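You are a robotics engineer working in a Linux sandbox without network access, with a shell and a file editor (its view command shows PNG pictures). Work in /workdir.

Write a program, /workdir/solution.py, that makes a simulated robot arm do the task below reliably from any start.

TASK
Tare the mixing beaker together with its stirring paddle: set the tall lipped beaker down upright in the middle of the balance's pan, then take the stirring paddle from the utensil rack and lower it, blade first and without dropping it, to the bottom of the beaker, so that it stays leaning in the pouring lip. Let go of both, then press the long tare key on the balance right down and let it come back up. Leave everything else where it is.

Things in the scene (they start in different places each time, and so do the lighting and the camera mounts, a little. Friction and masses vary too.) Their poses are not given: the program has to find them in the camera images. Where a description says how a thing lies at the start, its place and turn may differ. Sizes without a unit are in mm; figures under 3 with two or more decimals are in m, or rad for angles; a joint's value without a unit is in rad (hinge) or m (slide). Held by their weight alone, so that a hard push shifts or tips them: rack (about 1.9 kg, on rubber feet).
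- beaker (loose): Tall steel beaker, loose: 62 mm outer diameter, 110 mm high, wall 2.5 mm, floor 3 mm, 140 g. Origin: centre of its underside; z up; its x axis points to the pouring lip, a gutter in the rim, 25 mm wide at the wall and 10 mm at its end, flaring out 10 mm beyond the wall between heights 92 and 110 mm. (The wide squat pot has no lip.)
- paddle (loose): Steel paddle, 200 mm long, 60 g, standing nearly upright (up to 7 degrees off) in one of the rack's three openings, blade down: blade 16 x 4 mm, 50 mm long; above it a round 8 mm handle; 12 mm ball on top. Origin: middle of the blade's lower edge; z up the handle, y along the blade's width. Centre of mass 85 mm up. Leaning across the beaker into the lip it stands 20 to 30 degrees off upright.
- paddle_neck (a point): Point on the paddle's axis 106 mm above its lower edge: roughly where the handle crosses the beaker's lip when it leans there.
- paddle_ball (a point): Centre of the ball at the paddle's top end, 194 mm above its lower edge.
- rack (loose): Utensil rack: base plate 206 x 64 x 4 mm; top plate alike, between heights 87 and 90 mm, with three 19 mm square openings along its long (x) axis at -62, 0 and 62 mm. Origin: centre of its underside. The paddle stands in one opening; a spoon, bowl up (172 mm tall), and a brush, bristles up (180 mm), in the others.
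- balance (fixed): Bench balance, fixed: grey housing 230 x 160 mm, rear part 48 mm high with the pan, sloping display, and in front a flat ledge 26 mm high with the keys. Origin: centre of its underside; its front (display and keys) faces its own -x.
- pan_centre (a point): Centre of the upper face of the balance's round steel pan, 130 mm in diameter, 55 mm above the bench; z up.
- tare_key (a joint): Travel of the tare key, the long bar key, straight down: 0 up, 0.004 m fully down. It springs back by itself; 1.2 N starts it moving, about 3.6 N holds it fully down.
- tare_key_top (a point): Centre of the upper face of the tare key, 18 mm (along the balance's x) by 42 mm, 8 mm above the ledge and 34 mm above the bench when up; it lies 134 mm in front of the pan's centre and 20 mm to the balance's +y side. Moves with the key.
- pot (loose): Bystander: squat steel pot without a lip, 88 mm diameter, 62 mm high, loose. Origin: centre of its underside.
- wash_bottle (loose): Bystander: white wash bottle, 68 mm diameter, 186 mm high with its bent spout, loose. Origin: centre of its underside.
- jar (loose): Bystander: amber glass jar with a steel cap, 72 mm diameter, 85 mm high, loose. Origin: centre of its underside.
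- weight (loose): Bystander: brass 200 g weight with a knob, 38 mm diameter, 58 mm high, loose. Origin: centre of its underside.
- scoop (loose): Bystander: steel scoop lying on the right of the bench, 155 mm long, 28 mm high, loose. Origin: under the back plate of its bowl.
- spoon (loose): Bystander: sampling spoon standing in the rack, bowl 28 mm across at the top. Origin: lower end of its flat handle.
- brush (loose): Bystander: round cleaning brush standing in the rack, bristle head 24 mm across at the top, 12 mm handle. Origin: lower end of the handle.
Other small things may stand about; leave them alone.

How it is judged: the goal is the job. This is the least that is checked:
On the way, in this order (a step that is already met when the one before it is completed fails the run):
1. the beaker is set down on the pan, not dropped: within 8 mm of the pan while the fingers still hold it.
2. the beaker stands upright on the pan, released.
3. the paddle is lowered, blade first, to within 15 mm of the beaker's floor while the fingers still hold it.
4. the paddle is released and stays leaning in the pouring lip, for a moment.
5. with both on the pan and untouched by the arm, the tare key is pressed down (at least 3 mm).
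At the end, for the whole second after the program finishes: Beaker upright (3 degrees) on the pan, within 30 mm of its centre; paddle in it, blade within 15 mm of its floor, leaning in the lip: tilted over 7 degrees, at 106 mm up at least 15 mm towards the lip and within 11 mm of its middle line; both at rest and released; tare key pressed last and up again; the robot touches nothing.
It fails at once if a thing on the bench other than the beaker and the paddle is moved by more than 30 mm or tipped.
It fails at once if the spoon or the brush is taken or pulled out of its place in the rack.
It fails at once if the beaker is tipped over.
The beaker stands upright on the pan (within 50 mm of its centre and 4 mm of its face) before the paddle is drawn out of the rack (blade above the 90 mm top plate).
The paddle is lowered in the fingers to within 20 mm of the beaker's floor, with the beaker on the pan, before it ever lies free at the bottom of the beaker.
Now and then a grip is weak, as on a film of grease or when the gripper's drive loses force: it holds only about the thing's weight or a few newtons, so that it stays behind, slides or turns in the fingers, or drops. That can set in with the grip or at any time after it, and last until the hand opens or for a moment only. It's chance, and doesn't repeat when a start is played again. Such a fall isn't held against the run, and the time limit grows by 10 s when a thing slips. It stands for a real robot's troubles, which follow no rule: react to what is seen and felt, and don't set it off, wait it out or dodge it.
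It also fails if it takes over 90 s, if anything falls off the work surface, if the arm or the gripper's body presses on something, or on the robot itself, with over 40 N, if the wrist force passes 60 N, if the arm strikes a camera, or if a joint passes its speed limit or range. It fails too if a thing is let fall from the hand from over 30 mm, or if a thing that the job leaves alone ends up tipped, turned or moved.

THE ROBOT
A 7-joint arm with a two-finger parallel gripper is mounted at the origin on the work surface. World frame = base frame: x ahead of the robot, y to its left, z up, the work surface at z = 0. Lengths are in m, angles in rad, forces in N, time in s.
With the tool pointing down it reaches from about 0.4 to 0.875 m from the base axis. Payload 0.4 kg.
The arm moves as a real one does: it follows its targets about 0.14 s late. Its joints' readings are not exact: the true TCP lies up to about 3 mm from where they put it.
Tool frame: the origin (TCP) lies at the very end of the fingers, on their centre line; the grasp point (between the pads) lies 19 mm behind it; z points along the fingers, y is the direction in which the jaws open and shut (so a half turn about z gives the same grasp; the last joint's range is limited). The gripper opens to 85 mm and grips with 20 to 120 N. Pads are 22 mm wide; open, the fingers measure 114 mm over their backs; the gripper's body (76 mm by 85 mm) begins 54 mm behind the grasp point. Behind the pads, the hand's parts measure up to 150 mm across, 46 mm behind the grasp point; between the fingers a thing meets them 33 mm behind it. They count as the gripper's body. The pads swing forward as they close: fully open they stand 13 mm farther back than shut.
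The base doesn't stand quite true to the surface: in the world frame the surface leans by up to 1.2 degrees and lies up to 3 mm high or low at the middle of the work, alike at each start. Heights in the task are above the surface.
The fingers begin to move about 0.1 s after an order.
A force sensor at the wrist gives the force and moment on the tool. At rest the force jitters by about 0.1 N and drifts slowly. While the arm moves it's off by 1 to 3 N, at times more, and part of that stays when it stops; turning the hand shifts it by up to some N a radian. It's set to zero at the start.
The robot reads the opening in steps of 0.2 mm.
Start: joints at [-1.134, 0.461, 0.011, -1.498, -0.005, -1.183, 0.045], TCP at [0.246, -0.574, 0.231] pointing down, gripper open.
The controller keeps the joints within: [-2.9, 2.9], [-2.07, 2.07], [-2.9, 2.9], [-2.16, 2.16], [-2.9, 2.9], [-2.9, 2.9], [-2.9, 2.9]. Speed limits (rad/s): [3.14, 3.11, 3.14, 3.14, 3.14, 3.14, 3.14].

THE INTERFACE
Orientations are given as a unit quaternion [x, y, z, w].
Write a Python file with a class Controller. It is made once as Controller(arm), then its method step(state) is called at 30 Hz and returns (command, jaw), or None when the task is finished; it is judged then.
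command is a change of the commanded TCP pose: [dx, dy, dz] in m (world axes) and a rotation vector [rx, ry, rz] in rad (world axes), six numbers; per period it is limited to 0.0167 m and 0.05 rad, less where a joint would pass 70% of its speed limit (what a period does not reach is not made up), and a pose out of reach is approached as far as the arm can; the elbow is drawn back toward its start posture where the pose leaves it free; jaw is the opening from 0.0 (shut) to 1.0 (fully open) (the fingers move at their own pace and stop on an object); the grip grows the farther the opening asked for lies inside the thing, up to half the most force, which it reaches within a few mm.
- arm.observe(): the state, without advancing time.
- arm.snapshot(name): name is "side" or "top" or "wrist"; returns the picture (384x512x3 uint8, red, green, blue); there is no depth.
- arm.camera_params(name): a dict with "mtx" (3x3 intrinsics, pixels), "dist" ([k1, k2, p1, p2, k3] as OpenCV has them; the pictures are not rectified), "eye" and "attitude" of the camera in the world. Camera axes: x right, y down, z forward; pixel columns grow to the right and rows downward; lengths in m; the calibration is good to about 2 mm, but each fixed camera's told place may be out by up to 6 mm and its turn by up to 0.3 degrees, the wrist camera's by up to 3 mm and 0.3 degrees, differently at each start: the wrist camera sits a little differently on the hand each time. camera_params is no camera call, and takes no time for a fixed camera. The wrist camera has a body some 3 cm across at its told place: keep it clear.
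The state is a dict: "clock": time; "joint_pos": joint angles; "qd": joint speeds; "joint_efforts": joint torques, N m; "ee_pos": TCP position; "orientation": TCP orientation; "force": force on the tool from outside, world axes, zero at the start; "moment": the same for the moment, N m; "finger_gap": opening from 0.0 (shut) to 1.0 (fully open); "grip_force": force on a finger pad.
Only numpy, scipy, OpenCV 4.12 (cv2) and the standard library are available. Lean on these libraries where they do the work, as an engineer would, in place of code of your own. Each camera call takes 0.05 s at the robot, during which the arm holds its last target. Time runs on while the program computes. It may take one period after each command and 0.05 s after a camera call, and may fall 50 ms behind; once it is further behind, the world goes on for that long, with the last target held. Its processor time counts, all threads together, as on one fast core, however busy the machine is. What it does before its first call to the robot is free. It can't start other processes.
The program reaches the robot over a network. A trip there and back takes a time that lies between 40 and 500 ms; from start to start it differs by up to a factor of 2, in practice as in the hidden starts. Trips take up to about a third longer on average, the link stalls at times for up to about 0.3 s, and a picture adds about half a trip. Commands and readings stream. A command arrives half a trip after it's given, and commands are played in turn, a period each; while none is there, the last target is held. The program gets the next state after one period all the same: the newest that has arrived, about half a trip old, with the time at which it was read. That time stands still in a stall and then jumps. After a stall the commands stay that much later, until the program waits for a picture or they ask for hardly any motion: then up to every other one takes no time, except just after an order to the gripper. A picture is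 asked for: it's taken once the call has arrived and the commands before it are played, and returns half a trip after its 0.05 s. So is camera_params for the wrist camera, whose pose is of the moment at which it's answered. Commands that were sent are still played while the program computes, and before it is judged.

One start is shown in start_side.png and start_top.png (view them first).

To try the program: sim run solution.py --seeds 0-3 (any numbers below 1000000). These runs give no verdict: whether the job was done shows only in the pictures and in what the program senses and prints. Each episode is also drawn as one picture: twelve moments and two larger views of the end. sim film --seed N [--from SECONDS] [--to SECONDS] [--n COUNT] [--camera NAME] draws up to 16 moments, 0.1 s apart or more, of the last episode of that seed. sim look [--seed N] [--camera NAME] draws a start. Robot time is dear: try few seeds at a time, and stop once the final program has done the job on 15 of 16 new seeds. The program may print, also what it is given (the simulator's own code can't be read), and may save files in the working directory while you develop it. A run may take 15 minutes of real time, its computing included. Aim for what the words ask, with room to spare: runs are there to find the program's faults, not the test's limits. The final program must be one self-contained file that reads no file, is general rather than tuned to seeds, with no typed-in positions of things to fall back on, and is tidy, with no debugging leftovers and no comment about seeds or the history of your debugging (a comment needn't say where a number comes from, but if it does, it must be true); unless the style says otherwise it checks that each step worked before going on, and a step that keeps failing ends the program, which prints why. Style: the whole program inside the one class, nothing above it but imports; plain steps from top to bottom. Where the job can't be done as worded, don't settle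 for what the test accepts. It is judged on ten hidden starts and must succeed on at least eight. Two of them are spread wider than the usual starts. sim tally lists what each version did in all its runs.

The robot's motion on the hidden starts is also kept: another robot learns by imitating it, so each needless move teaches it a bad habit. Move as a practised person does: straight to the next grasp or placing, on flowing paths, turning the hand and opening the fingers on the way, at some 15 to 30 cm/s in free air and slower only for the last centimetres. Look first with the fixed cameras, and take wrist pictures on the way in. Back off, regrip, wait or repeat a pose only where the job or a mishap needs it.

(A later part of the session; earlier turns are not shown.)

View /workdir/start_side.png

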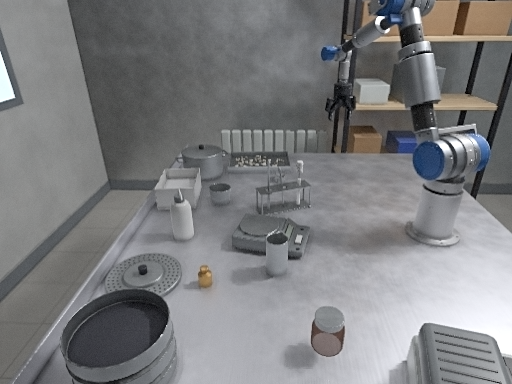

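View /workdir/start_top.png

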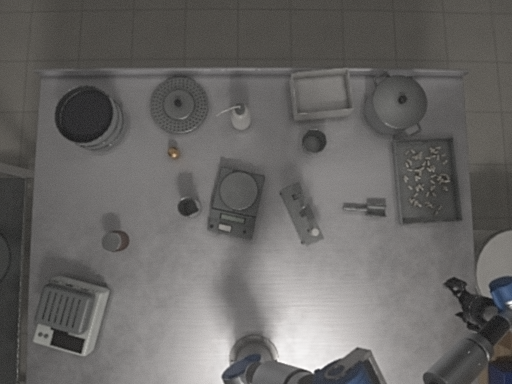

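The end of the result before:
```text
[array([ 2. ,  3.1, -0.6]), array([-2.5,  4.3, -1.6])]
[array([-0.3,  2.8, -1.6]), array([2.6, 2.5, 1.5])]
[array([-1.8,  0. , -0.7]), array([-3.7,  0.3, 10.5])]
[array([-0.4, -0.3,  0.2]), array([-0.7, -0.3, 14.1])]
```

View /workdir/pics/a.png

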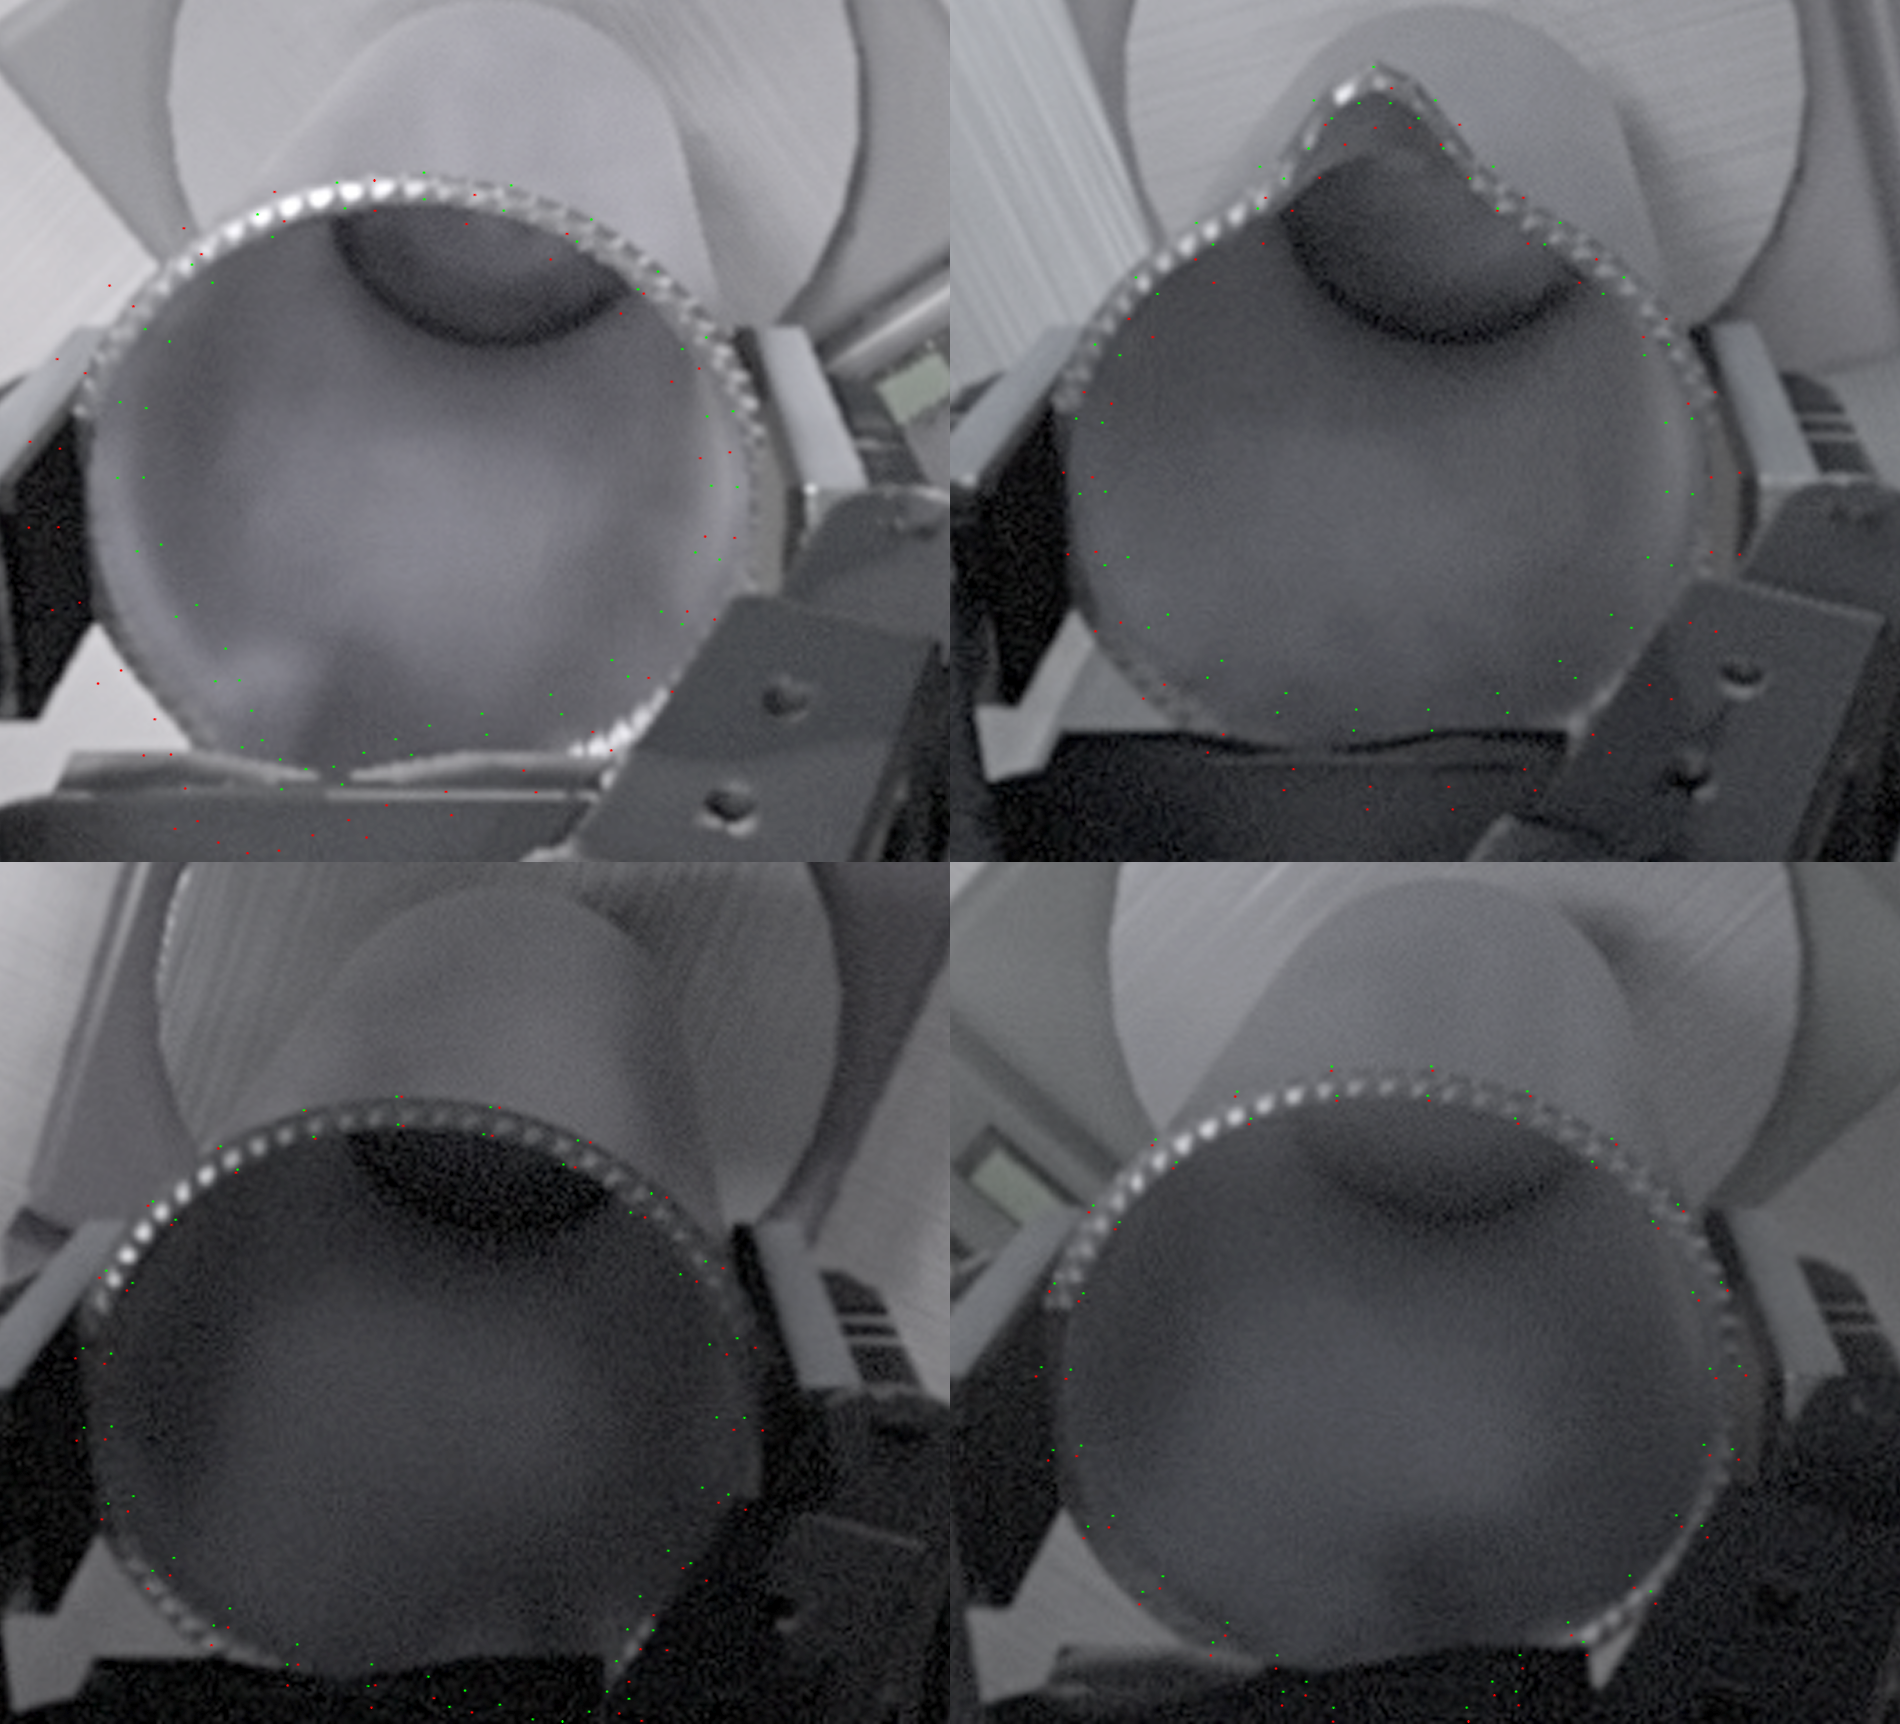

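```bash
cd /workdir && cat -n solution.py
```

```bash
cd /workdir && sim tally; ls dev data | head -100; cat dev/mk.py dev/inj.py dev/cal.py dev/ed.py
```

```text
     1	from types import SimpleNamespace
     2	
     3	import cv2
     4	import numpy as np
     5	from scipy import ndimage, optimize
     6	from scipy.spatial.transform import Rotation
     7	
     8	
     9	class Controller:
    10	    """Tares the beaker together with its stirring paddle.
    11	
    12	    The steps are generators that yield one command per period. A thing's pose is
    13	    (x, y, z, yaw). A hand pose is (x, y, z, yaw, pitch, roll), with the fingers pointing
    14	    down at zero pitch and roll; a positive pitch leans the hand towards its camera.
    15	    Things are found by fitting models of their edges to the pictures.
    16	    """
    17	
    18	    RATE = 30
    19	    FREE_SPEED = 0.27
    20	    WRIST_SPEED = 0.36
    21	    TURN_SPEED = 1.15
    22	    OPENING = 0.085
    23	    TRIES = 4
    24	
    25	    BENCH = 0.0034  # height of the work surface as the arm reads it, measured by touch
    26	    PAN = 0.055
    27	    KEY = (-0.134, 0.020, 0.034)  # from the point of the bench under the pan's centre
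    28	    RIM = 0.110
    29	    FLOOR = 0.003
    30	    SLOTS = (-0.062, 0.0, 0.062)
    31	    RACK_BASE = 0.004
    32	    PLATE = 0.090
    33	    SHOULDER_LIFT = 0.033  # lift that brings the blade's shoulders up to the top plate
    34	    BALL = 0.194
    35	
    36	    BEAKER_HOLD = 0.080  # TCP above the beaker's underside
    37	    PADDLE_HOLD = 0.1485  # TCP above the blade's edge: pads on the handle, ball just behind them
    38	
    39	    class Failure(Exception):
    40	        """The job cannot go on."""
    41	
    42	    class Mishap(Failure):
    43	        """A step did not work, but may be tried again."""
    44	
    45	    def __init__(self, arm):
    46	        cv2.setNumThreads(1)
    47	        self.arm = arm
    48	        self.state, self.speed = None, 0.0
    49	        self.jaw = 1.0
    50	        self.least_gap = -1.0  # a smaller gap means that the held thing is lost
    51	        self.way_out = []  # legs that the next move begins with
    52	        self.open_slots = list(self.SLOTS)  # those that may hold the paddle
    53	        self.paddle_in_beaker = False
    54	        self.build_models()
    55	        self.commands = self.job()
    56	
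    57	    def step(self, state):
    58	        if self.state and state["clock"] > self.state["clock"]:
    59	            shift = np.linalg.norm(state["ee_pos"] - self.state["ee_pos"])
    60	            self.speed = shift / (state["clock"] - self.state["clock"])
    61	        self.state = state
    62	        try:
    63	            return next(self.commands), self.jaw
    64	        except StopIteration:
    65	            print("Done: beaker and paddle are on the pan and the tare key was pressed.")
    66	        except self.Failure as failure:
    67	            print(f"Giving up: {failure}.")
    68	        return None
    69	
    70	    # ------------------------------------------------------------------ the job
    71	
    72	    def job(self):
    73	        self.survey()
    74	        self.calibrate_wrist()
    75	        yield from self.with_retries(self.pick_beaker, self.place_beaker)
    76	        yield from self.with_retries(self.pick_paddle, self.lean_paddle)
    77	        yield from self.with_retries(self.press_key)
    78	
    79	    def with_retries(self, *steps):
    80	        """Run the steps in turn; after a mishap, let go, back off and start them again."""
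    81	        for attempt in range(self.TRIES):
    82	            self.attempt = attempt
    83	            try:
    84	                for step in steps:
    85	                    yield from step()
    86	                return
    87	            except self.Mishap as mishap:
    88	                if attempt == self.TRIES - 1:
    89	                    raise
    90	                print(f"Trying again: {mishap}.")
    91	                if self.least_gap > 0:
    92	                    yield from self.release(self.gap() + 0.035)
    93	                    self.way_out = [(self.backed_off(self.target, 0.06 if self.held == "paddle" else 0.04), 0.15)]
    94	
    95	    def survey(self):
    96	        """Find the balance, the beaker and the rack roughly, with the fixed cameras."""
    97	        top, side = self.look("top"), self.look("side")
    98	        plan = self.plan_grid(top, side)
    99	        self.balance = self.search_balance(plan, top, side)
   100	        self.beaker, *self.other_beakers = self.search_beakers(plan, top, side)
   101	        self.racks = self.search_racks(plan, top, side)
   102	        self.rack = self.racks[0]
   103	
   104	    def calibrate_wrist(self):
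   105	        """Correct the wrist camera's told place by where it sees the open pads."""
   106	        self.lens = self.arm.camera_params("wrist")
   107	        self.state = self.arm.observe()
   108	        self.target = self.measured_pose(0.0)
   109	        hand = Rotation.from_quat(self.state["orientation"])
   110	        self.mount_eye = hand.inv().apply(self.lens["eye"] - self.state["ee_pos"])
   111	        self.mount_rot = (hand.inv() * Rotation.from_quat(self.lens["attitude"])).as_matrix()
   112	        view = self.make_view(self.arm.snapshot("wrist"), self.lens, self.mount_eye, self.mount_rot)
   113	        shift, score = self.fit([view], self.pad_model, np.zeros(4), [0.005, 0.005, 0.005, 0])
   114	        if score > 0.45:
   115	            self.mount_eye -= shift[:3]
   116	
   117	    def plan_turns(self):
   118	        """Hand yaws for picking up and setting down the beaker, with the least turning.
   119	
   120	        The pads stay clear of the lip, and the lip ends up pointing slantwise to the
   121	        balance's front, where the leaning paddle leaves the way to the key free.
   122	        On the pan the fingers had better open sideways than towards what stands behind it.
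   123	        """
   124	        bearing = np.arctan2(self.beaker[1], self.beaker[0])
   125	        plans = []
   126	        for skew in np.radians([-24, -12, 0, 12, 24]):
   127	            for pick in self.beaker[3] + skew + np.pi * np.arange(-3, 4):
   128	                for lean in self.balance[3] + np.radians([-75, -60, 45, 60, 75]):
   129	                    place = self.wrap(lean + np.pi + pick - self.beaker[3])
   130	                    if abs(pick - bearing) < 2.5 and abs(place) < 2.3:
   131	                        turning = (0.6 * abs(pick - self.target[3]) + abs(place - pick)
   132	                                   + abs(self.rack[3] - place) + abs(lean - self.rack[3]))
   133	                        awkward = 1.5 * abs(skew) + 2 * np.sin(place - self.balance[3]) ** 2
   134	                        plans.append((turning + awkward, pick, place))
   135	        return min(plans)[1:]
   136	
   137	    def pick_beaker(self):
   138	        self.jaw = 1.0
   139	        hover = self.pose(self.beaker[:3] + [0, 0, 0.20], self.plan_turns()[0])
   140	        yield from self.move(*self.overhead(hover), hover)
   141	        view = yield from self.steady_look()
   142	        self.locate_beaker(view)
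   143	        yaw, self.place_yaw = self.plan_turns()
   144	        self.lip_in_hand = self.beaker[3] - yaw
   145	        grasp = self.pose(self.beaker[:3] + [0, 0, self.BEAKER_HOLD], yaw)
   146	        yield from self.move(self.raised(grasp, 0.05), (grasp, 0.12))
   147	        yield from self.grip("beaker", 0.062, 0.045)
   148	
   149	    def locate_beaker(self, view):
   150	        """Look where the beaker is expected, then more widely, on the bench and on the pan."""
   151	        for reach, height in ((0.018, self.beaker[2]), (0.07, self.BENCH), (0.07, self.BENCH + self.PAN)):
   152	            pose, score = self.fit_beaker([view], np.r_[self.beaker[:2], height], reach)
   153	            if score > 0.44:
   154	                self.beaker, self.other_beakers = pose, []
   155	                return
   156	        if self.other_beakers:
   157	            self.beaker = self.other_beakers.pop(0)
   158	        raise self.Mishap("no upright beaker is to be seen under the hand")
   159	
   160	    def place_beaker(self):
   161	        hold = [0, 0, self.PAN + self.BEAKER_HOLD]
   162	        hover = self.raised(self.pose(self.balance[:3] + hold, self.place_yaw), 0.03)
   163	        lip = self.place_yaw + self.lip_in_hand
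   164	        try:
   165	            yield from self.carry_beaker(hover)
   166	            view = yield from self.steady_look()
   167	            self.refine_balance(view, 0.016, 0.02)
   168	            sag = self.beaker_sag(view, lip)
   169	            down = self.pose(self.balance[:3] + hold, self.place_yaw)
   170	            yield from self.move((self.raised(down, sag + 0.005), 0.09))
   171	            yield from self.feel([0, 0, -1], sag + 0.011, 2.2)
   172	        except self.Mishap:
   173	            self.beaker = np.r_[self.state["ee_pos"][:2], self.BENCH, self.target[3] + self.lip_in_hand]
   174	            raise
   175	        yield from self.release(0.082)
   176	        self.way_out = [(self.raised(self.target, 0.06), 0.2)]
   177	
   178	        self.beaker = np.r_[self.balance[:3] + [0, 0, self.PAN], lip]
   179	        self.beaker, score = self.fit([self.look("wrist")], self.beaker_model, self.beaker, [0.008, 0.008, 0, 0])
   180	        if score < 0.22:
   181	            raise self.Mishap("the beaker does not stand in the middle of the pan")
   182	
   183	    def carry_beaker(self, hover):
   184	        """Lift and carry; if the grip is felt to fail before the beaker has left its place, set it back."""
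   185	        start = self.target
   186	        for command in self.move((self.raised(start, hover[2] - start[2] + 0.012), 0.18), hover):
   187	            yield command
   188	            lift = self.target[2] - start[2]
   189	            if self.state["grip_force"] < 20 and lift < 0.07:
   190	                yield from self.settle()
   191	                yield from self.feel([0, 0, -1], lift + 0.001, 1.6)
   192	                raise self.Mishap("the grip on the beaker went weak")
   193	
   194	    def refine_balance(self, view, reach, turn):
   195	        balance, score = self.fit([view], self.balance_model, self.balance, [reach, reach, 0, turn])
   196	        if score > 0.28:
   197	            self.balance = balance
   198	
   199	    def beaker_sag(self, view, lip):
   200	        """How far the beaker may have slid down in the fingers."""
   201	        gripped = np.r_[self.state["ee_pos"] - [0, 0, self.BEAKER_HOLD], lip]
   202	        _, score = self.fit([view], self.beaker_model, gripped, [0.003, 0.003, 0.001, 0], 300)
   203	        slid, slid_score = self.fit([view], self.beaker_model, gripped - [0, 0, 0.016, 0], [0.004, 0.004, 0.014, 0], 2000)
   204	        if max(score, slid_score) < 0.22:
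   205	            return 0.025
   206	        return np.clip(gripped[2] - slid[2] - 0.003, 0, 0.025) if slid_score > score else 0.0
   207	
   208	    def pick_paddle(self):
   209	        if self.paddle_in_beaker:
   210	            yield from self.take_paddle_from_beaker()
   211	        else:
   212	            slot, lean = yield from self.find_paddle()
   213	            yield from self.grip_paddle_in_rack(slot, lean)
   214	            yield from self.draw_paddle(slot)
   215	
   216	    def find_paddle(self):
   217	        """Glance at the rack from the side, on the way in; returns the paddle's slot and lean."""
   218	        _, across = self.axes(self.rack[3])
   219	        roll = -(0.44, 0.3, 0.55)[self.attempt % 3] * np.sign(across @ (self.balance - self.rack)[:3])
   220	        glance = self.pose(self.rack[:3] + [0, 0, 0.14], self.rack[3], roll=roll)
   221	        glance[:3] -= self.attitude(glance).apply([0.011, 0.011, 0.154])
   222	        via = 0.8 * self.target + 0.2 * glance
   223	        via[2] = max(via[2], 0.26)
   224	        yield from self.move(via, glance)
   225	        view = yield from self.steady_look()
   226	
   227	        nearby = [rack for rack in self.racks if np.linalg.norm((rack - self.rack)[:2]) < 0.08]
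   228	        self.rack, rack_score = max((self.fit_rack(view, rack, 0.016, 0.08) for rack in nearby), key=lambda item: item[1])
   229	
   230	        # The spoon and the brush can resemble a paddle that leans far, but lack its glinting ball.
   231	        found = []
   232	        for slot in self.open_slots:
   233	            lean, score = self.fit([view], self.standing_paddle(slot), np.zeros(3), [0.024, 0.024, 0.006], 2500)
   234	            ball = self.placed([slot + lean[0], lean[1], self.RACK_BASE + self.BALL], self.rack)
   235	            found.append((score + 0.2 * self.glint(view, ball) - 5 * np.linalg.norm(lean[:2]), slot, lean))
   236	        score, slot, lean = max(found, key=lambda item: item[0], default=(0, None, None))
   237	        if score < 0.4 or rack_score < 0.24:
   238	            if rack_score < 0.33:
   239	                self.racks.append(self.racks.pop(0))
   240	                self.rack = self.racks[0]
   241	            raise self.Mishap("no rack with the paddle in it is to be seen under the hand")
   242	        return slot, lean
   243	
   244	    def grip_paddle_in_rack(self, slot, lean):
   245	        """The jaws shut across the rack, clear of the neighbours, and centre the handle in its opening."""
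   246	        ball_along, ball_across, plate_along = lean
   247	        rise = self.RACK_BASE + self.BALL - self.PLATE
   248	        ball = self.placed([slot + ball_along, 0, self.PLATE + rise], self.rack)
   249	        self.jaw = min(1.0, (0.04 + 2 * abs(ball_across)) / self.OPENING)
   250	        try:
   251	            yield from self.grip_handle(ball, self.rack[3], np.arctan2(ball_along - plate_along, rise))
   252	        except self.Mishap:
   253	            if self.gap() > 0.015:  # the spoon's bowl or the brush's head
   254	                self.open_slots.remove(slot)
   255	            raise
   256	
   257	    def grip_handle(self, ball, yaw, pitch):
   258	        at_ball = self.pose(ball, yaw, pitch)
   259	        grasp = self.backed_off(at_ball, self.PADDLE_HOLD - self.BALL)
   260	        yield from self.move(self.backed_off(at_ball, 0.03), (grasp, 0.11))
   261	        yield from self.grip("paddle", 0.008, 0.0)
   262	
   263	    def draw_paddle(self, slot):
   264	        """Lift the blade through its opening, which leaves it little more than a millimetre."""
   265	        rack, score = self.fit_rack(self.look("wrist"), self.rack, 0.004, 0.02)
   266	        rack = rack if score > 0.18 else self.rack
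   267	        standing = self.pose(self.placed([slot, 0, self.RACK_BASE + self.PADDLE_HOLD], rack), self.rack[3])
   268	        for tries_left in reversed(range(3)):
   269	            below = self.raised(standing, self.SHOULDER_LIFT - 0.014)
   270	            yield from self.move((below, 0.07), (self.raised(below, 0.01), 0.05))
   271	            # A handle that slides in the fingers shows a catch only once the ball meets the pads.
< truncated lines 272-569 >
...), (-0.007, 0.0425, -0.015)], 0.004),
   570	               ([(-0.0105, 0.0425, -0.018), (-0.0105, 0.0425, -0.030)], 0.004)]
   571	        self.pad_model = self.rigid(*[(self.edges(np.multiply(line, [1, side, 1]), None, piece), -side)
   572	                                      for line, piece in pad for side in (1, -1)])
   573	
   574	    def rack_model(self, pose, eye):
   575	        """The top plate and its openings, and the lower edges on the sides that face the eye."""
   576	        openings = [self.box(slot, 0, 0.019, 0.019, self.PLATE, 0.01)[:, ::-1] for slot in self.SLOTS]
   577	        top = np.concatenate([self.box(0, 0, 0.206, 0.064, self.PLATE, 0.022), *openings])
   578	        start, end = self.placed(top, pose).swapaxes(0, 1)
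   579	        facing = np.sum(self.unit(np.cross(end - start, [0, 0, 1])) * self.unit(eye - start), axis=1) > 0.25
   580	        outside = np.abs(top[:, :, 1]).max(axis=1) > 0.01
   581	        return self.rigid((top, 0), (top[facing] - [0, 0, 0.003], 0), (top[facing & outside] - [0, 0, 0.089], 0))
   582	
   583	    @staticmethod
   584	    def unit(vectors):
   585	        return vectors / np.linalg.norm(vectors, axis=-1, keepdims=True)
   586	
   587	    def paddle_outline(self, ball, low, eye):
   588	        """The silhouette of the ball, and of the handle from there down to the low point."""
   589	        sight = self.unit(ball - eye)
   590	        side = self.unit(np.cross(ball - low, sight))
   591	        ball, low, side, up = (vectors[:, None] for vectors in (ball, low, side, np.cross(sight, side)))
   592	        around = np.linspace(-0.8, np.pi + 0.8, 10)[:, None]
   593	        handle = low + np.linspace(0, 0.88, 6)[:, None] * (ball - low)
   594	        runs = [handle + 0.004 * side, ball + 0.006 * (np.cos(around) * side + np.sin(around) * up),
   595	                handle[:, ::-1] - 0.004 * side]
   596	        return np.concatenate([np.stack([run[:, :-1], run[:, 1:]], axis=2) for run in runs], axis=1), 0
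   597	
   598	    def standing_paddle(self, slot):
   599	        """Parameters: the ball's offsets along and across the rack, the handle's along it at the plate."""
   600	        def model(leans, eye):
   601	            level = np.ones(len(leans))
   602	            ball = np.c_[slot + leans[:, 0], leans[:, 1], (self.RACK_BASE + self.BALL) * level]
   603	            low = np.c_[slot + leans[:, 2], np.clip(0.5 * leans[:, 1], -0.0055, 0.0055), self.PLATE * level]
   604	            return self.paddle_outline(self.placed(ball, self.rack), self.placed(low, self.rack), eye)
   605	        return model
   606	
   607	    def leaning_axis(self, leans):
   608	        """Foot and direction of a paddle in the beaker, from (bearing, tilt, sideways offset of the foot)."""
   609	        bearing, tilt, offset = leans.T[:, :, None]
   610	        towards = np.c_[np.cos(bearing), np.sin(bearing), 0 * bearing]
   611	        foot = self.beaker[:3] + [0, 0, self.FLOOR] - 0.02 * towards + offset * np.cross([0, 0, 1], towards)
   612	        return foot, np.sin(tilt) * towards + np.cos(tilt) * [0, 0, 1]
   613	
   614	    def leaning_paddle(self, leans, eye):
   615	        foot, axis = self.leaning_axis(leans)
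   616	        return self.paddle_outline(foot + self.BALL * axis, foot + 0.06 * axis, eye)
   617	
   618	    # ------------------------------------------------------------------ fitting
   619	
   620	    @staticmethod
   621	    def slopes(view, uv):
   622	        """Mean grey-level slope across (rising to the left) and along each edge in the picture."""
   623	        start, run = uv[..., 0, :], uv[..., 1, :] - uv[..., 0, :]
   624	        slope = sum(cv2.remap(view.slope, start + share * run, None, cv2.INTER_LINEAR) for share in (0.17, 0.5, 0.83))
   625	        length = 3 * np.hypot(run[..., 0], run[..., 1]) + 1e-3
   626	        return ((slope[..., 0] * run[..., 1] - slope[..., 1] * run[..., 0]) / length,
   627	                (slope[..., 0] * run[..., 0] + slope[..., 1] * run[..., 1]) / length)
   628	
   629	    def score(self, views, model, trials):
   630	        """How well the pictures bear out each trial: at most 1."""
   631	        total = 0
   632	        for view in views:
   633	            edges, signs = model(trials, view.eye)
   634	            across, along = self.slopes(view, self.project(view, edges))
   635	            contrast = across / (np.abs(across) + 2 * np.abs(along) + 3.0)
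   636	            total = total + np.where(signs == 0, np.abs(contrast), signs * contrast).mean(axis=-1)
   637	        return total / len(views)
   638	
   639	    def fit(self, views, model, guess, spread, count=1500):
   640	        """The best parameters within the spread of the guess, and their score."""
   641	        guess, spread = np.array(guess, float), np.array(spread, float)
   642	
   643	        def cost(shares):
   644	            return -self.score(views, model, guess + shares.T * spread)
   645	
   646	        trials = np.random.default_rng(0).uniform(-1, 1, (count, len(guess)))
   647	        best = optimize.differential_evolution(
   648	            cost, [(-1, 1)] * len(guess), init=trials[np.argsort(cost(trials.T))[:60]], strategy="currenttobest1bin",
   649	            recombination=0.9, maxiter=20, vectorized=True, updating="deferred", polish=False, seed=0)
   650	        found = guess + best.x * spread
   651	        for _ in range(2):
   652	            found = self.polish(views, model, found, spread)
   653	        return found, self.score(views, model, found[None])[0]
   654	
   655	    def polish(self, views, model, guess, spread):
   656	        """One robust least-squares step that draws each edge onto the steepest slope beside it."""
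   657	        shifts = np.linspace(-2, 2, 21, dtype=np.float32)
   658	        rows, misses = [np.eye(len(guess))], [np.zeros(len(guess))]
   659	        for view in views:
   660	            edges, signs = model(np.vstack([guess, guess + 0.01 * np.diag(spread)]), view.eye)
   661	            uv = self.project(view, edges)
   662	            normal = self.unit(uv[0, :, 1] - uv[0, :, 0] + 1e-6)[:, ::-1] * np.float32([1, -1])
   663	            across, _ = self.slopes(view, uv[0] + shifts[:, None, None, None] * normal[:, None])
   664	            across = ndimage.gaussian_filter1d(np.where(signs == 0, np.abs(across), signs * across), 1.5, axis=0)
   665	            peak, miss = across.max(axis=0).clip(0), shifts[across.argmax(axis=0)]
   666	            weight = peak / (peak + 3.0) * (np.abs(miss) < 2)
   667	            rows.append(((uv[1:] - uv[0]).mean(axis=2) * normal).sum(axis=2).T / 0.01 * weight[:, None])
   668	            misses.append(miss * weight)
   669	        rows, misses = np.vstack(rows), np.concatenate(misses)
   670	        step = optimize.least_squares(lambda shares: rows @ shares - misses, np.zeros(len(guess)),
   671	                                      lambda shares: rows.copy(), loss="soft_l1", f_scale=0.3, max_nfev=8)
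   672	        return guess + step.x * spread
   673	
   674	    def best_yaw(self, views, model, position):
   675	        trials = np.array([np.r_[position, yaw] for yaw in np.arange(-np.pi, np.pi, 0.04)])
   676	        return trials[self.score(views, model, trials).argmax()]
   677	
   678	    def fit_beaker(self, views, position, reach):
   679	        rim, _ = self.fit(views, self.rim_model, np.r_[position, 0], [reach, reach, 0, 0], int(300 + 1.5e6 * reach ** 2))
   680	        guess = self.best_yaw(views, self.beaker_model, rim[:3])
   681	        return self.fit(views, self.beaker_model, guess, [0.002, 0.002, 0, 0.15], 100)
   682	
   683	    def fit_rack(self, view, guess, reach, turn):
   684	        return self.fit([view], self.rack_model(guess, view.eye), guess, [reach, reach, 0, turn], int(1.6e5 * reach))
   685	
   686	    # ------------------------------------------------- search of the whole bench
   687	
   688	    def plan_grid(self, top, side):
   689	        """A grid over the reachable bench. Adds to both views their grain: the lines' doubled direction."""
   690	        for view, noise in ((top, 1.2), (side, 3.5)):
   691	            right, down = view.slope[..., 0], view.slope[..., 1]
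   692	            tensor = np.dstack([down ** 2 - right ** 2, -2 * right * down, right ** 2 + down ** 2])
   693	            tensor = cv2.GaussianBlur(tensor, (0, 0), 0.8)
   694	            grain = tensor[..., :2] / (tensor[..., 2:] + noise)
   695	            view.grain = grain - cv2.blur(grain, (15, 15))
   696	        cell, margin = 0.004, 30
   697	        x, y = np.meshgrid(np.arange(0.16, 0.98, cell), np.arange(-0.68, 0.68, cell), indexing="ij")
   698	        points = np.dstack([x, y, np.full_like(x, self.BENCH)])
   699	        return SimpleNamespace(cell=cell, margin=margin, points=points, centres=points[margin:-margin, margin:-margin])
   700	
   701	    def layer(self, plan, view, height):
   702	        """A function that maps, over the grid at this height, the evidence for a line in a given direction."""
   703	        def as_complex(pairs):
   704	            return np.ascontiguousarray(pairs).view(np.complex64)[..., 0]
   705	
   706	        points = plan.points + [0, 0, height]
   707	        uv = self.project(view, points)
   708	        grain = as_complex(cv2.remap(view.grain, uv, None, cv2.INTER_LINEAR))
   709	        steps = [as_complex(self.project(view, points + 0.01 * axis) - uv) for axis in np.eye(3)]
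   710	
   711	        def evidence(direction):
   712	            run = sum(step * float(share) for step, share in zip(steps, direction) if share) ** 2
   713	            return (grain * run.conj()).real / (np.abs(run) + 1e-9)
   714	        return evidence
   715	
   716	    @staticmethod
   717	    def gather(plan, evidence, offsets):
   718	        """For each centre, the mean evidence at these offsets from it."""
   719	        rows, columns = plan.centres.shape[:2]
   720	        cells = np.round(np.array(offsets)[:, :2] / plan.cell).astype(int) + plan.margin
   721	        return sum(evidence[i:i + rows, j:j + columns] for i, j in cells) / len(cells)
   722	
   723	    @staticmethod
   724	    def peaks(plan, score, count):
   725	        """The best cells within the arm's reach, best first."""
   726	        radius = np.linalg.norm(plan.centres[..., :2], axis=2)
   727	        cells = np.argwhere((score == ndimage.maximum_filter(score, 9)) & (radius > 0.36) & (radius < 0.83))
   728	        return [tuple(cell) for cell in cells[np.argsort(-score[tuple(cells.T)])[:count]]]
   729	
   730	    def circles(self, plan, view, radius, height):
   731	        """For each centre, the evidence for a level circle around it."""
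   732	        evidence = self.layer(plan, view, height)
   733	        return np.mean([self.gather(plan, evidence(tangent), [radius * outward])
   734	                        for outward, tangent in map(self.axes, np.arange(24) * np.pi / 12)], axis=0)
   735	
   736	    def search_circles(self, plan, top, side, radius, height, count):
   737	        score = self.circles(plan, top, radius, height) + 0.5 * self.circles(plan, side, radius, height)
   738	        return [plan.centres[cell] for cell in self.peaks(plan, score, count)]
   739	
   740	    def search_balance(self, plan, top, side):
   741	        found = [self.fit([top], self.balance_model, self.best_yaw([top, side], self.balance_model, centre),
   742	                          [0.008, 0.008, 0, 0.08], 500)
   743	                 for centre in self.search_circles(plan, top, side, 0.065, self.PAN, 2)]
   744	        balance, score = max(found, key=lambda item: item[1])
   745	        if score < 0.35:
   746	            raise self.Failure("the balance is not to be seen on the bench")
   747	        return balance
   748	
   749	    def search_beakers(self, plan, top, side):
   750	        """Likely poses of the beaker, best first."""
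   751	        found = []
   752	        for centre in self.search_circles(plan, top, side, 0.030, self.RIM, 4):
   753	            beaker, score = self.fit_beaker([top], centre, 0.006)
   754	            _, side_score = self.fit([side], self.beaker_model, beaker, [0.012, 0.025, 0, 0], 300)
   755	            found.append((beaker, score + side_score))
   756	        found.sort(key=lambda item: -item[1])
   757	        return [beaker for beaker, score in found if score > 0.75 * found[0][1]]
   758	
   759	    def search_racks(self, plan, top, side):
   760	        """Likely poses of the rack, best first, from its posts, its utensils and its plates' edges."""
   761	        def uprights(view, heights, slack):
   762	            evidence = np.mean([self.layer(plan, view, height)([0, 0, 1]) for height in heights], axis=0)
   763	            return ndimage.maximum_filter(evidence, slack)
   764	
   765	        posts = uprights(side, np.linspace(0.012, 0.075, 5), 1)
   766	        utensils = (0.7 * ndimage.maximum_filter(posts, 3) + 0.5 * uprights(side, np.linspace(0.1, 0.16, 4), 5)
   767	                    + 0.5 * uprights(top, (0.11, 0.15), 5))
   768	        brush = np.pad(ndimage.maximum_filter(self.circles(plan, top, 0.012, 0.18), 7), plan.margin)
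   769	        # Each plate in each view, with weights for its clearer long edge, its fainter one and its ends.
   770	        plates = [(self.layer(plan, top, self.PLATE), 0.5, 0.5, 0.9), (self.layer(plan, top, 0.002), 0.7, 0, 0.2),
   771	                  (self.layer(plan, side, self.PLATE), 0.5, 0.3, 0.4), (self.layer(plan, side, 0.002), 1.0, 0, 0.3)]
   772	        yaws = np.radians(np.arange(-90, 90, 4))
   773	        scores = []
   774	        for u, v in map(self.axes, yaws):
   775	            score = self.gather(plan, posts, [i * u + j * v for i in (-0.098, 0.098) for j in (-0.027, 0.027)])
   776	            score += self.gather(plan, utensils, [slot * u for slot in self.SLOTS])
   777	            score += np.max([self.gather(plan, brush, [slot * u]) for slot in self.SLOTS], axis=0)
   778	            for evidence, clearer, fainter, ends in plates:
   779	                lengthwise = evidence(u)
   780	                sides = [self.gather(plan, lengthwise, [i * u + j * v for i in np.linspace(-0.095, 0.095, 10)])
   781	                         for j in (-0.032, 0.032)]
   782	                score += clearer * np.maximum(*sides) + fainter * np.minimum(*sides)
   783	                score += ends * self.gather(plan, evidence(v),
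   784	                                            [i * u + j * v for i in (-0.103, 0.103) for j in (-0.02, 0, 0.02)])
   785	            scores.append(score)
   786	        score, best_yaw = np.max(scores, axis=0), yaws[np.argmax(scores, axis=0)]
   787	        score[np.linalg.norm(plan.centres - self.placed([-0.04, 0, 0], self.balance), axis=2) < 0.12] = 0
   788	        return [np.r_[plan.centres[cell], best_yaw[cell]] for cell in self.peaks(plan, score, 5)]
```

```text
versions 1-1: 16 runs
version 2, dev/probe1.py: 1 runs, on seeds 1; peak wrist force 2 N, highest fall 0 mm, largest shift of a thing to be left alone 0 mm
version 3, dev/probe1.py: 1 runs, on seeds 0; peak wrist force 2 N, highest fall 0 mm, largest shift of a thing to be left alone 0 mm
version 4, dev/run.py: 1 runs, on seeds 0; peak wrist force 33 N, highest fall 0 mm, largest shift of a thing to be left alone 0 mm
version 5, dev/run.py: 6 runs, on seeds 1-6; peak wrist force 27 N, highest fall 0 mm, largest shift of a thing to be left alone 0 mm
version 6, dev/probe2.py: 1 runs, on seeds 0; peak wrist force 1 N, highest fall 0 mm, largest shift of a thing to be left alone 0 mm
version 7, dev/run.py: 5 runs, on seeds 2,7-10; peak wrist force 24 N, highest fall 0 mm, largest shift of a thing to be left alone 0 mm
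version 8, dev/run_f.py: 2 runs, on seeds 11-12; peak wrist force 13 N, highest fall 37 mm, largest shift of a thing to be left alone 0 mm
version 9, dev/run_f.py: 2 runs, on seeds 5,13; peak wrist force 21 N, highest fall 69 mm, largest shift of a thing to be left alone 0 mm
version 10, dev/run_f.py: 2 runs, on seeds 11-12; peak wrist force 16 N, highest fall 23 mm, largest shift of a thing to be left alone 7 mm
version 11, dev/run_f.py: 2 runs, on seeds 11-12; peak wrist force 60 N, highest fall 1 mm, largest shift of a thing to be left alone 480 mm
version 12, dev/run.py: 8 runs, on seeds 100-107; peak wrist force 17 N, highest fall 0 mm, largest shift of a thing to be left alone 0 mm
version 13, dev/run.py: 6 runs, on seeds 200-205; peak wrist force 22 N, highest fall 0 mm, largest shift of a thing to be left alone 0 mm
The program as it stands hasn't run.
data:
p0_0_58957351.pkl
p0_10_53936171.pkl
p0_11_60591180.pkl
p0_12_58761667.pkl
p0_13_55644128.pkl
p0_14_57624114.pkl
p0_15_57681612.pkl
p0_1_59879273.pkl
p0_2_60247810.pkl
p0_3_56139562.pkl
p0_4_60064801.pkl
p0_5_58376914.pkl
p0_6_59592230.pkl
p0_7_58752292.pkl
p0_8_51368552.pkl
p0_9_58537392.pkl
p1.pkl
p1a.pkl
r_1799223665_101192.pkl
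r_1799223807_102243.pkl
r_1799223845_95217.pkl
r_1799223848_99828.pkl
r_1799223849_101696.pkl
r_1799223918_98757.pkl
r_1799223960_100814.pkl
r_1799224539_99109.pkl
r_1799224543_99266.pkl
r_1799224547_86867.pkl
r_1799224591_90942.pkl
r_1799224720_102243.pkl
r_1799224941_102462.pkl
r_1799224948_99808.pkl
r_1799225026_94048.pkl
r_1799225076_98757.pkl
r_1799225448_102462.pkl
r_1799225682_102462.pkl
r_1799226081_99934.pkl
r_1799226088_92331.pkl
r_1799226089_96640.pkl
r_1799226089_99718.pkl
r_1799226202_98103.pkl
r_1799226205_100687.pkl
r_1799226212_94429.pkl
r_1799226260_93227.pkl
r_1799226752_100881.pkl
r_1799226755_101807.pkl
r_1799226758_104942.pkl
r_1799226760_101902.pkl
r_1799226852_94240.pkl
r_1799226882_102200.pkl

dev:
cal.py
cal2.py
ed.py
eyes.pkl
fk.py
inj.py
m.py
mk.py
pics
probe0.py
probe1.py
probe2.py
run.py
run_f.py
s2.py
s3.py
show.py
sp.py
t1.py
t10.py
t11.py
t12.py
t13.py
t2.py
t3.py
t4.py
t5.py
t6.py
t7.py
t8.py
t9.py
tr.py
u.py
v1.py
vis.py
# builds dev/run.py = solution + logging wrapper
import sys
s=open('/workdir/solution.py').read().replace('class Controller:','class Base:').replace('Controller.','Base.')
s+='''
import pickle, time
np.set_printoptions(precision=4,suppress=True,linewidth=200)
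class Spy:
    def __init__(s,arm,o): s.a=arm; s.o=o; s.shots=[]; s.params={}
    def observe(s):
        st=s.a.observe()
        if s.shots and s.shots[-1]['st'] is None: s.shots[-1]['st']=st
        return st
    def camera_params(s,n):
        s.params[n]=s.a.camera_params(n); return s.params[n]
    def snapshot(s,n):
        im=s.a.snapshot(n); s.shots.append(dict(name=n,im=im,st=None,where=s.o.where())); return im
class Controller(Base):
    def __init__(s,arm):
        s.log=[]; s.notes=[]; s.fits=[]; super().__init__(Spy(arm,s))
    def where(s):
        import sys
        f=sys._getframe(); n=[]
        while f: n.append(f.f_code.co_name); f=f.f_back
        return n[n.index('job')-1-('with_retries' in n)] if 'job' in n else ''
    def note(s,*a):
        s.notes.append(a); print('%.1f'%s.state['clock'],*[np.round(x,4) if isinstance(x,(float,np.floating)) else x for x in a])
    def fit(s,views,model,*a,**k):
        x,sc=super().fit(views,model,*a,**k)
        s.fits.append((len(s.arm.shots)-1,x,sc,s.project(views[0],model(x[None],views[0].eye)[0][0]),a[0]))
        if VERBOSE and s.where()!='survey': print('%s %.2f'%('' if s.where()==getattr(s,'w','') else '\\n'+s.where(),sc),end=''); s.w=s.where()
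        return x,sc
    def feel(s,d,dist,*a):
        z=s.target[2]; r=yield from super().feel(d,dist,*a); print(' [feel %s at %.1f]'%(r if r is None else round(r*1e3,1),(s.state['ee_pos'][2]-z)*1e3),end=''); return r
    def step(s,st):
        try: r=super().step(st)
        except Exception:
            import traceback; print(traceback.format_exc()); r=None
        s.log.append((st,getattr(s,'target',None),s.jaw))
        if r is None:
            L=s.log; gf=np.array([a['grip_force'] for a,_,_ in L]); g=np.array([a['finger_gap'] for a,_,_ in L])*85; j=np.array([c for _,_,c in L])
            for nm,k in (('beaker',(abs(g-61)<2)&(j<.6)),('paddle',(abs(g-8)<4)&(j==0)&(np.abs(np.gradient(g))<.3))): print(nm,'grip force 10/50 pct',np.percentile(gf[k],[10,50]) if k.any() else None,end='; ')
            key=int(s.arm.shots[0]['im'][::8,::8].mean()*1000)
            f='/workdir/data/r_%d_%d.pkl'%(time.time(),key); print('saved',f)
            pickle.dump(dict(log=s.log,shots=s.arm.shots,params=s.arm.params,notes=s.notes,fits=s.fits,mount=(s.mount_eye,s.mount_rot)),open(f,'wb'))
        return r
VERBOSE=%s
'''.replace('VERBOSE=%s','VERBOSE=%s'%('def note' not in open('/workdir/solution.py').read()))
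open('/workdir/dev/run.py','w').write(s)
# fault injection variants of run.py
import sys
s=open('/workdir/dev/run.py').read()
A='''
class Faulty(Controller):
    n=0
    def fit_rack(s,view,guess,reach,turn):
        r,sc=Base.fit_rack(s,view,guess,reach,turn)
        if reach<.005: r=r+np.r_[s.axes(r[3])[1]*.0035,0]
        return r,sc
    def blade_at(s,yaw,f,h,t):
        if t>0 and s.attempt==0: yaw=yaw+1.0
        return Base.blade_at(s,yaw,f,h,t)
    def step(s,st):
        r=Logger.step(s,st)
        if 0 and r and s.least_gap>.05 and s.attempt==0 and np.linalg.norm(st['ee_pos'][:2]-s.balance[:2])<.01 and s.speed<.06: r=(r[0],.8); s.n+=1
        if r and 0<s.n and s.attempt==0 and s.least_gap>.05 and s.n>6: r=(r[0],.5)
        return r
Logger=Controller
Controller=Faulty
'''
open('/workdir/dev/run_f.py','w').write(s+A)
from show import *
sys.path.insert(0,'..')
from solution import Controller
np.set_printoptions(precision=1,suppress=True,linewidth=220,legacy='1.25')
C=Controller(None)
D=[pickle.load(open(f,'rb')) for f in sorted(glob.glob('../data/r_*.pkl'))]
im,p,st=pickle.load(open('../data/p1.pkl','rb'))[5]; Rt=R.from_quat(st['orientation']); EYE=Rt.inv().apply(p['eye']-st['ee_pos']); ROT=(Rt.inv()*R.from_quat(p['attitude'])).as_matrix()
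def view(d,i,eye):
    s=d['shots'][i]; H=R.from_quat(s['st']['orientation']).as_matrix()
    return C.make_view(s['im'],p,s['st']['ee_pos']+H@eye,H@ROT)
def resid(v,model,x):
    e,sg=model(np.array([x]),v.eye); uv=C.project(v,e)[0]; run=uv[:,1]-uv[:,0]; n=run[:,::-1]*np.float32([1,-1])/np.linalg.norm(run,axis=1,keepdims=True)
    sh=np.linspace(-4,4,41,dtype=np.float32); a,_=C.slopes(v,uv+sh[:,None,None,None]*n[:,None]); a=np.where(sg==0,abs(a),sg*a)
    return sh[a.argmax(0)]
if __name__=='__main__':
    X=[];Rs=[]
    for d in load('p0'):
        v=C.make_view(d['wrist'],p,EYE,ROT); x,s=C.fit([v],C.pad_model,[0]*4,[.005,.005,.005,.001]); X.append(x[:3]); Rs.append(resid(v,C.pad_model,x))
    print(np.mean(X,0)*1e3,np.std(X,0)*1e3); print(np.median(Rs,0)); print(np.std(Rs,0))
    for d in D:
        print('mount',(EYE-d['mount'][0])*1e3,'told',R.from_quat(d['shots'][2]['st']['orientation']).as_euler('zyx') if 0 else '',end=' ')
        z=np.array([s['ee_pos'] for s,_,_ in d['log']]); gf=np.array([s['grip_force'] for s,_,_ in d['log']]); g=np.array([s['finger_gap'] for s,_,_ in d['log']])*85
        k=np.where((gf>20)&(g>55))[0]; print('pick',z[k[3]]*1e3,'place',z[k[-8]]*1e3,'dz-55 %.1f'%((z[k[-8],2]-z[k[3],2])*1e3-55),'key',z[z[:,2].argmin()]*1e3)
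        print('    speed at shots',[round(np.abs(s['st']['qd']).max(),3) for s in d['shots'][3:]], 'min j4 %.2f'%min(s['joint_pos'][3] for s,_,_ in d['log']), 'gf',np.percentile(gf[k],10))
s=open('/workdir/solution.py').read()
def rep(a,b):
    global s
    assert s.count(a)==1,(s.count(a),a)
    s=s.replace(a,b)
def between(a,b,new):
    global s
    i=s.index(a); j=s.index(b,i); s=s[:i]+new+s[j:]
def done(): open('/workdir/solution.py','w').write(s)
```

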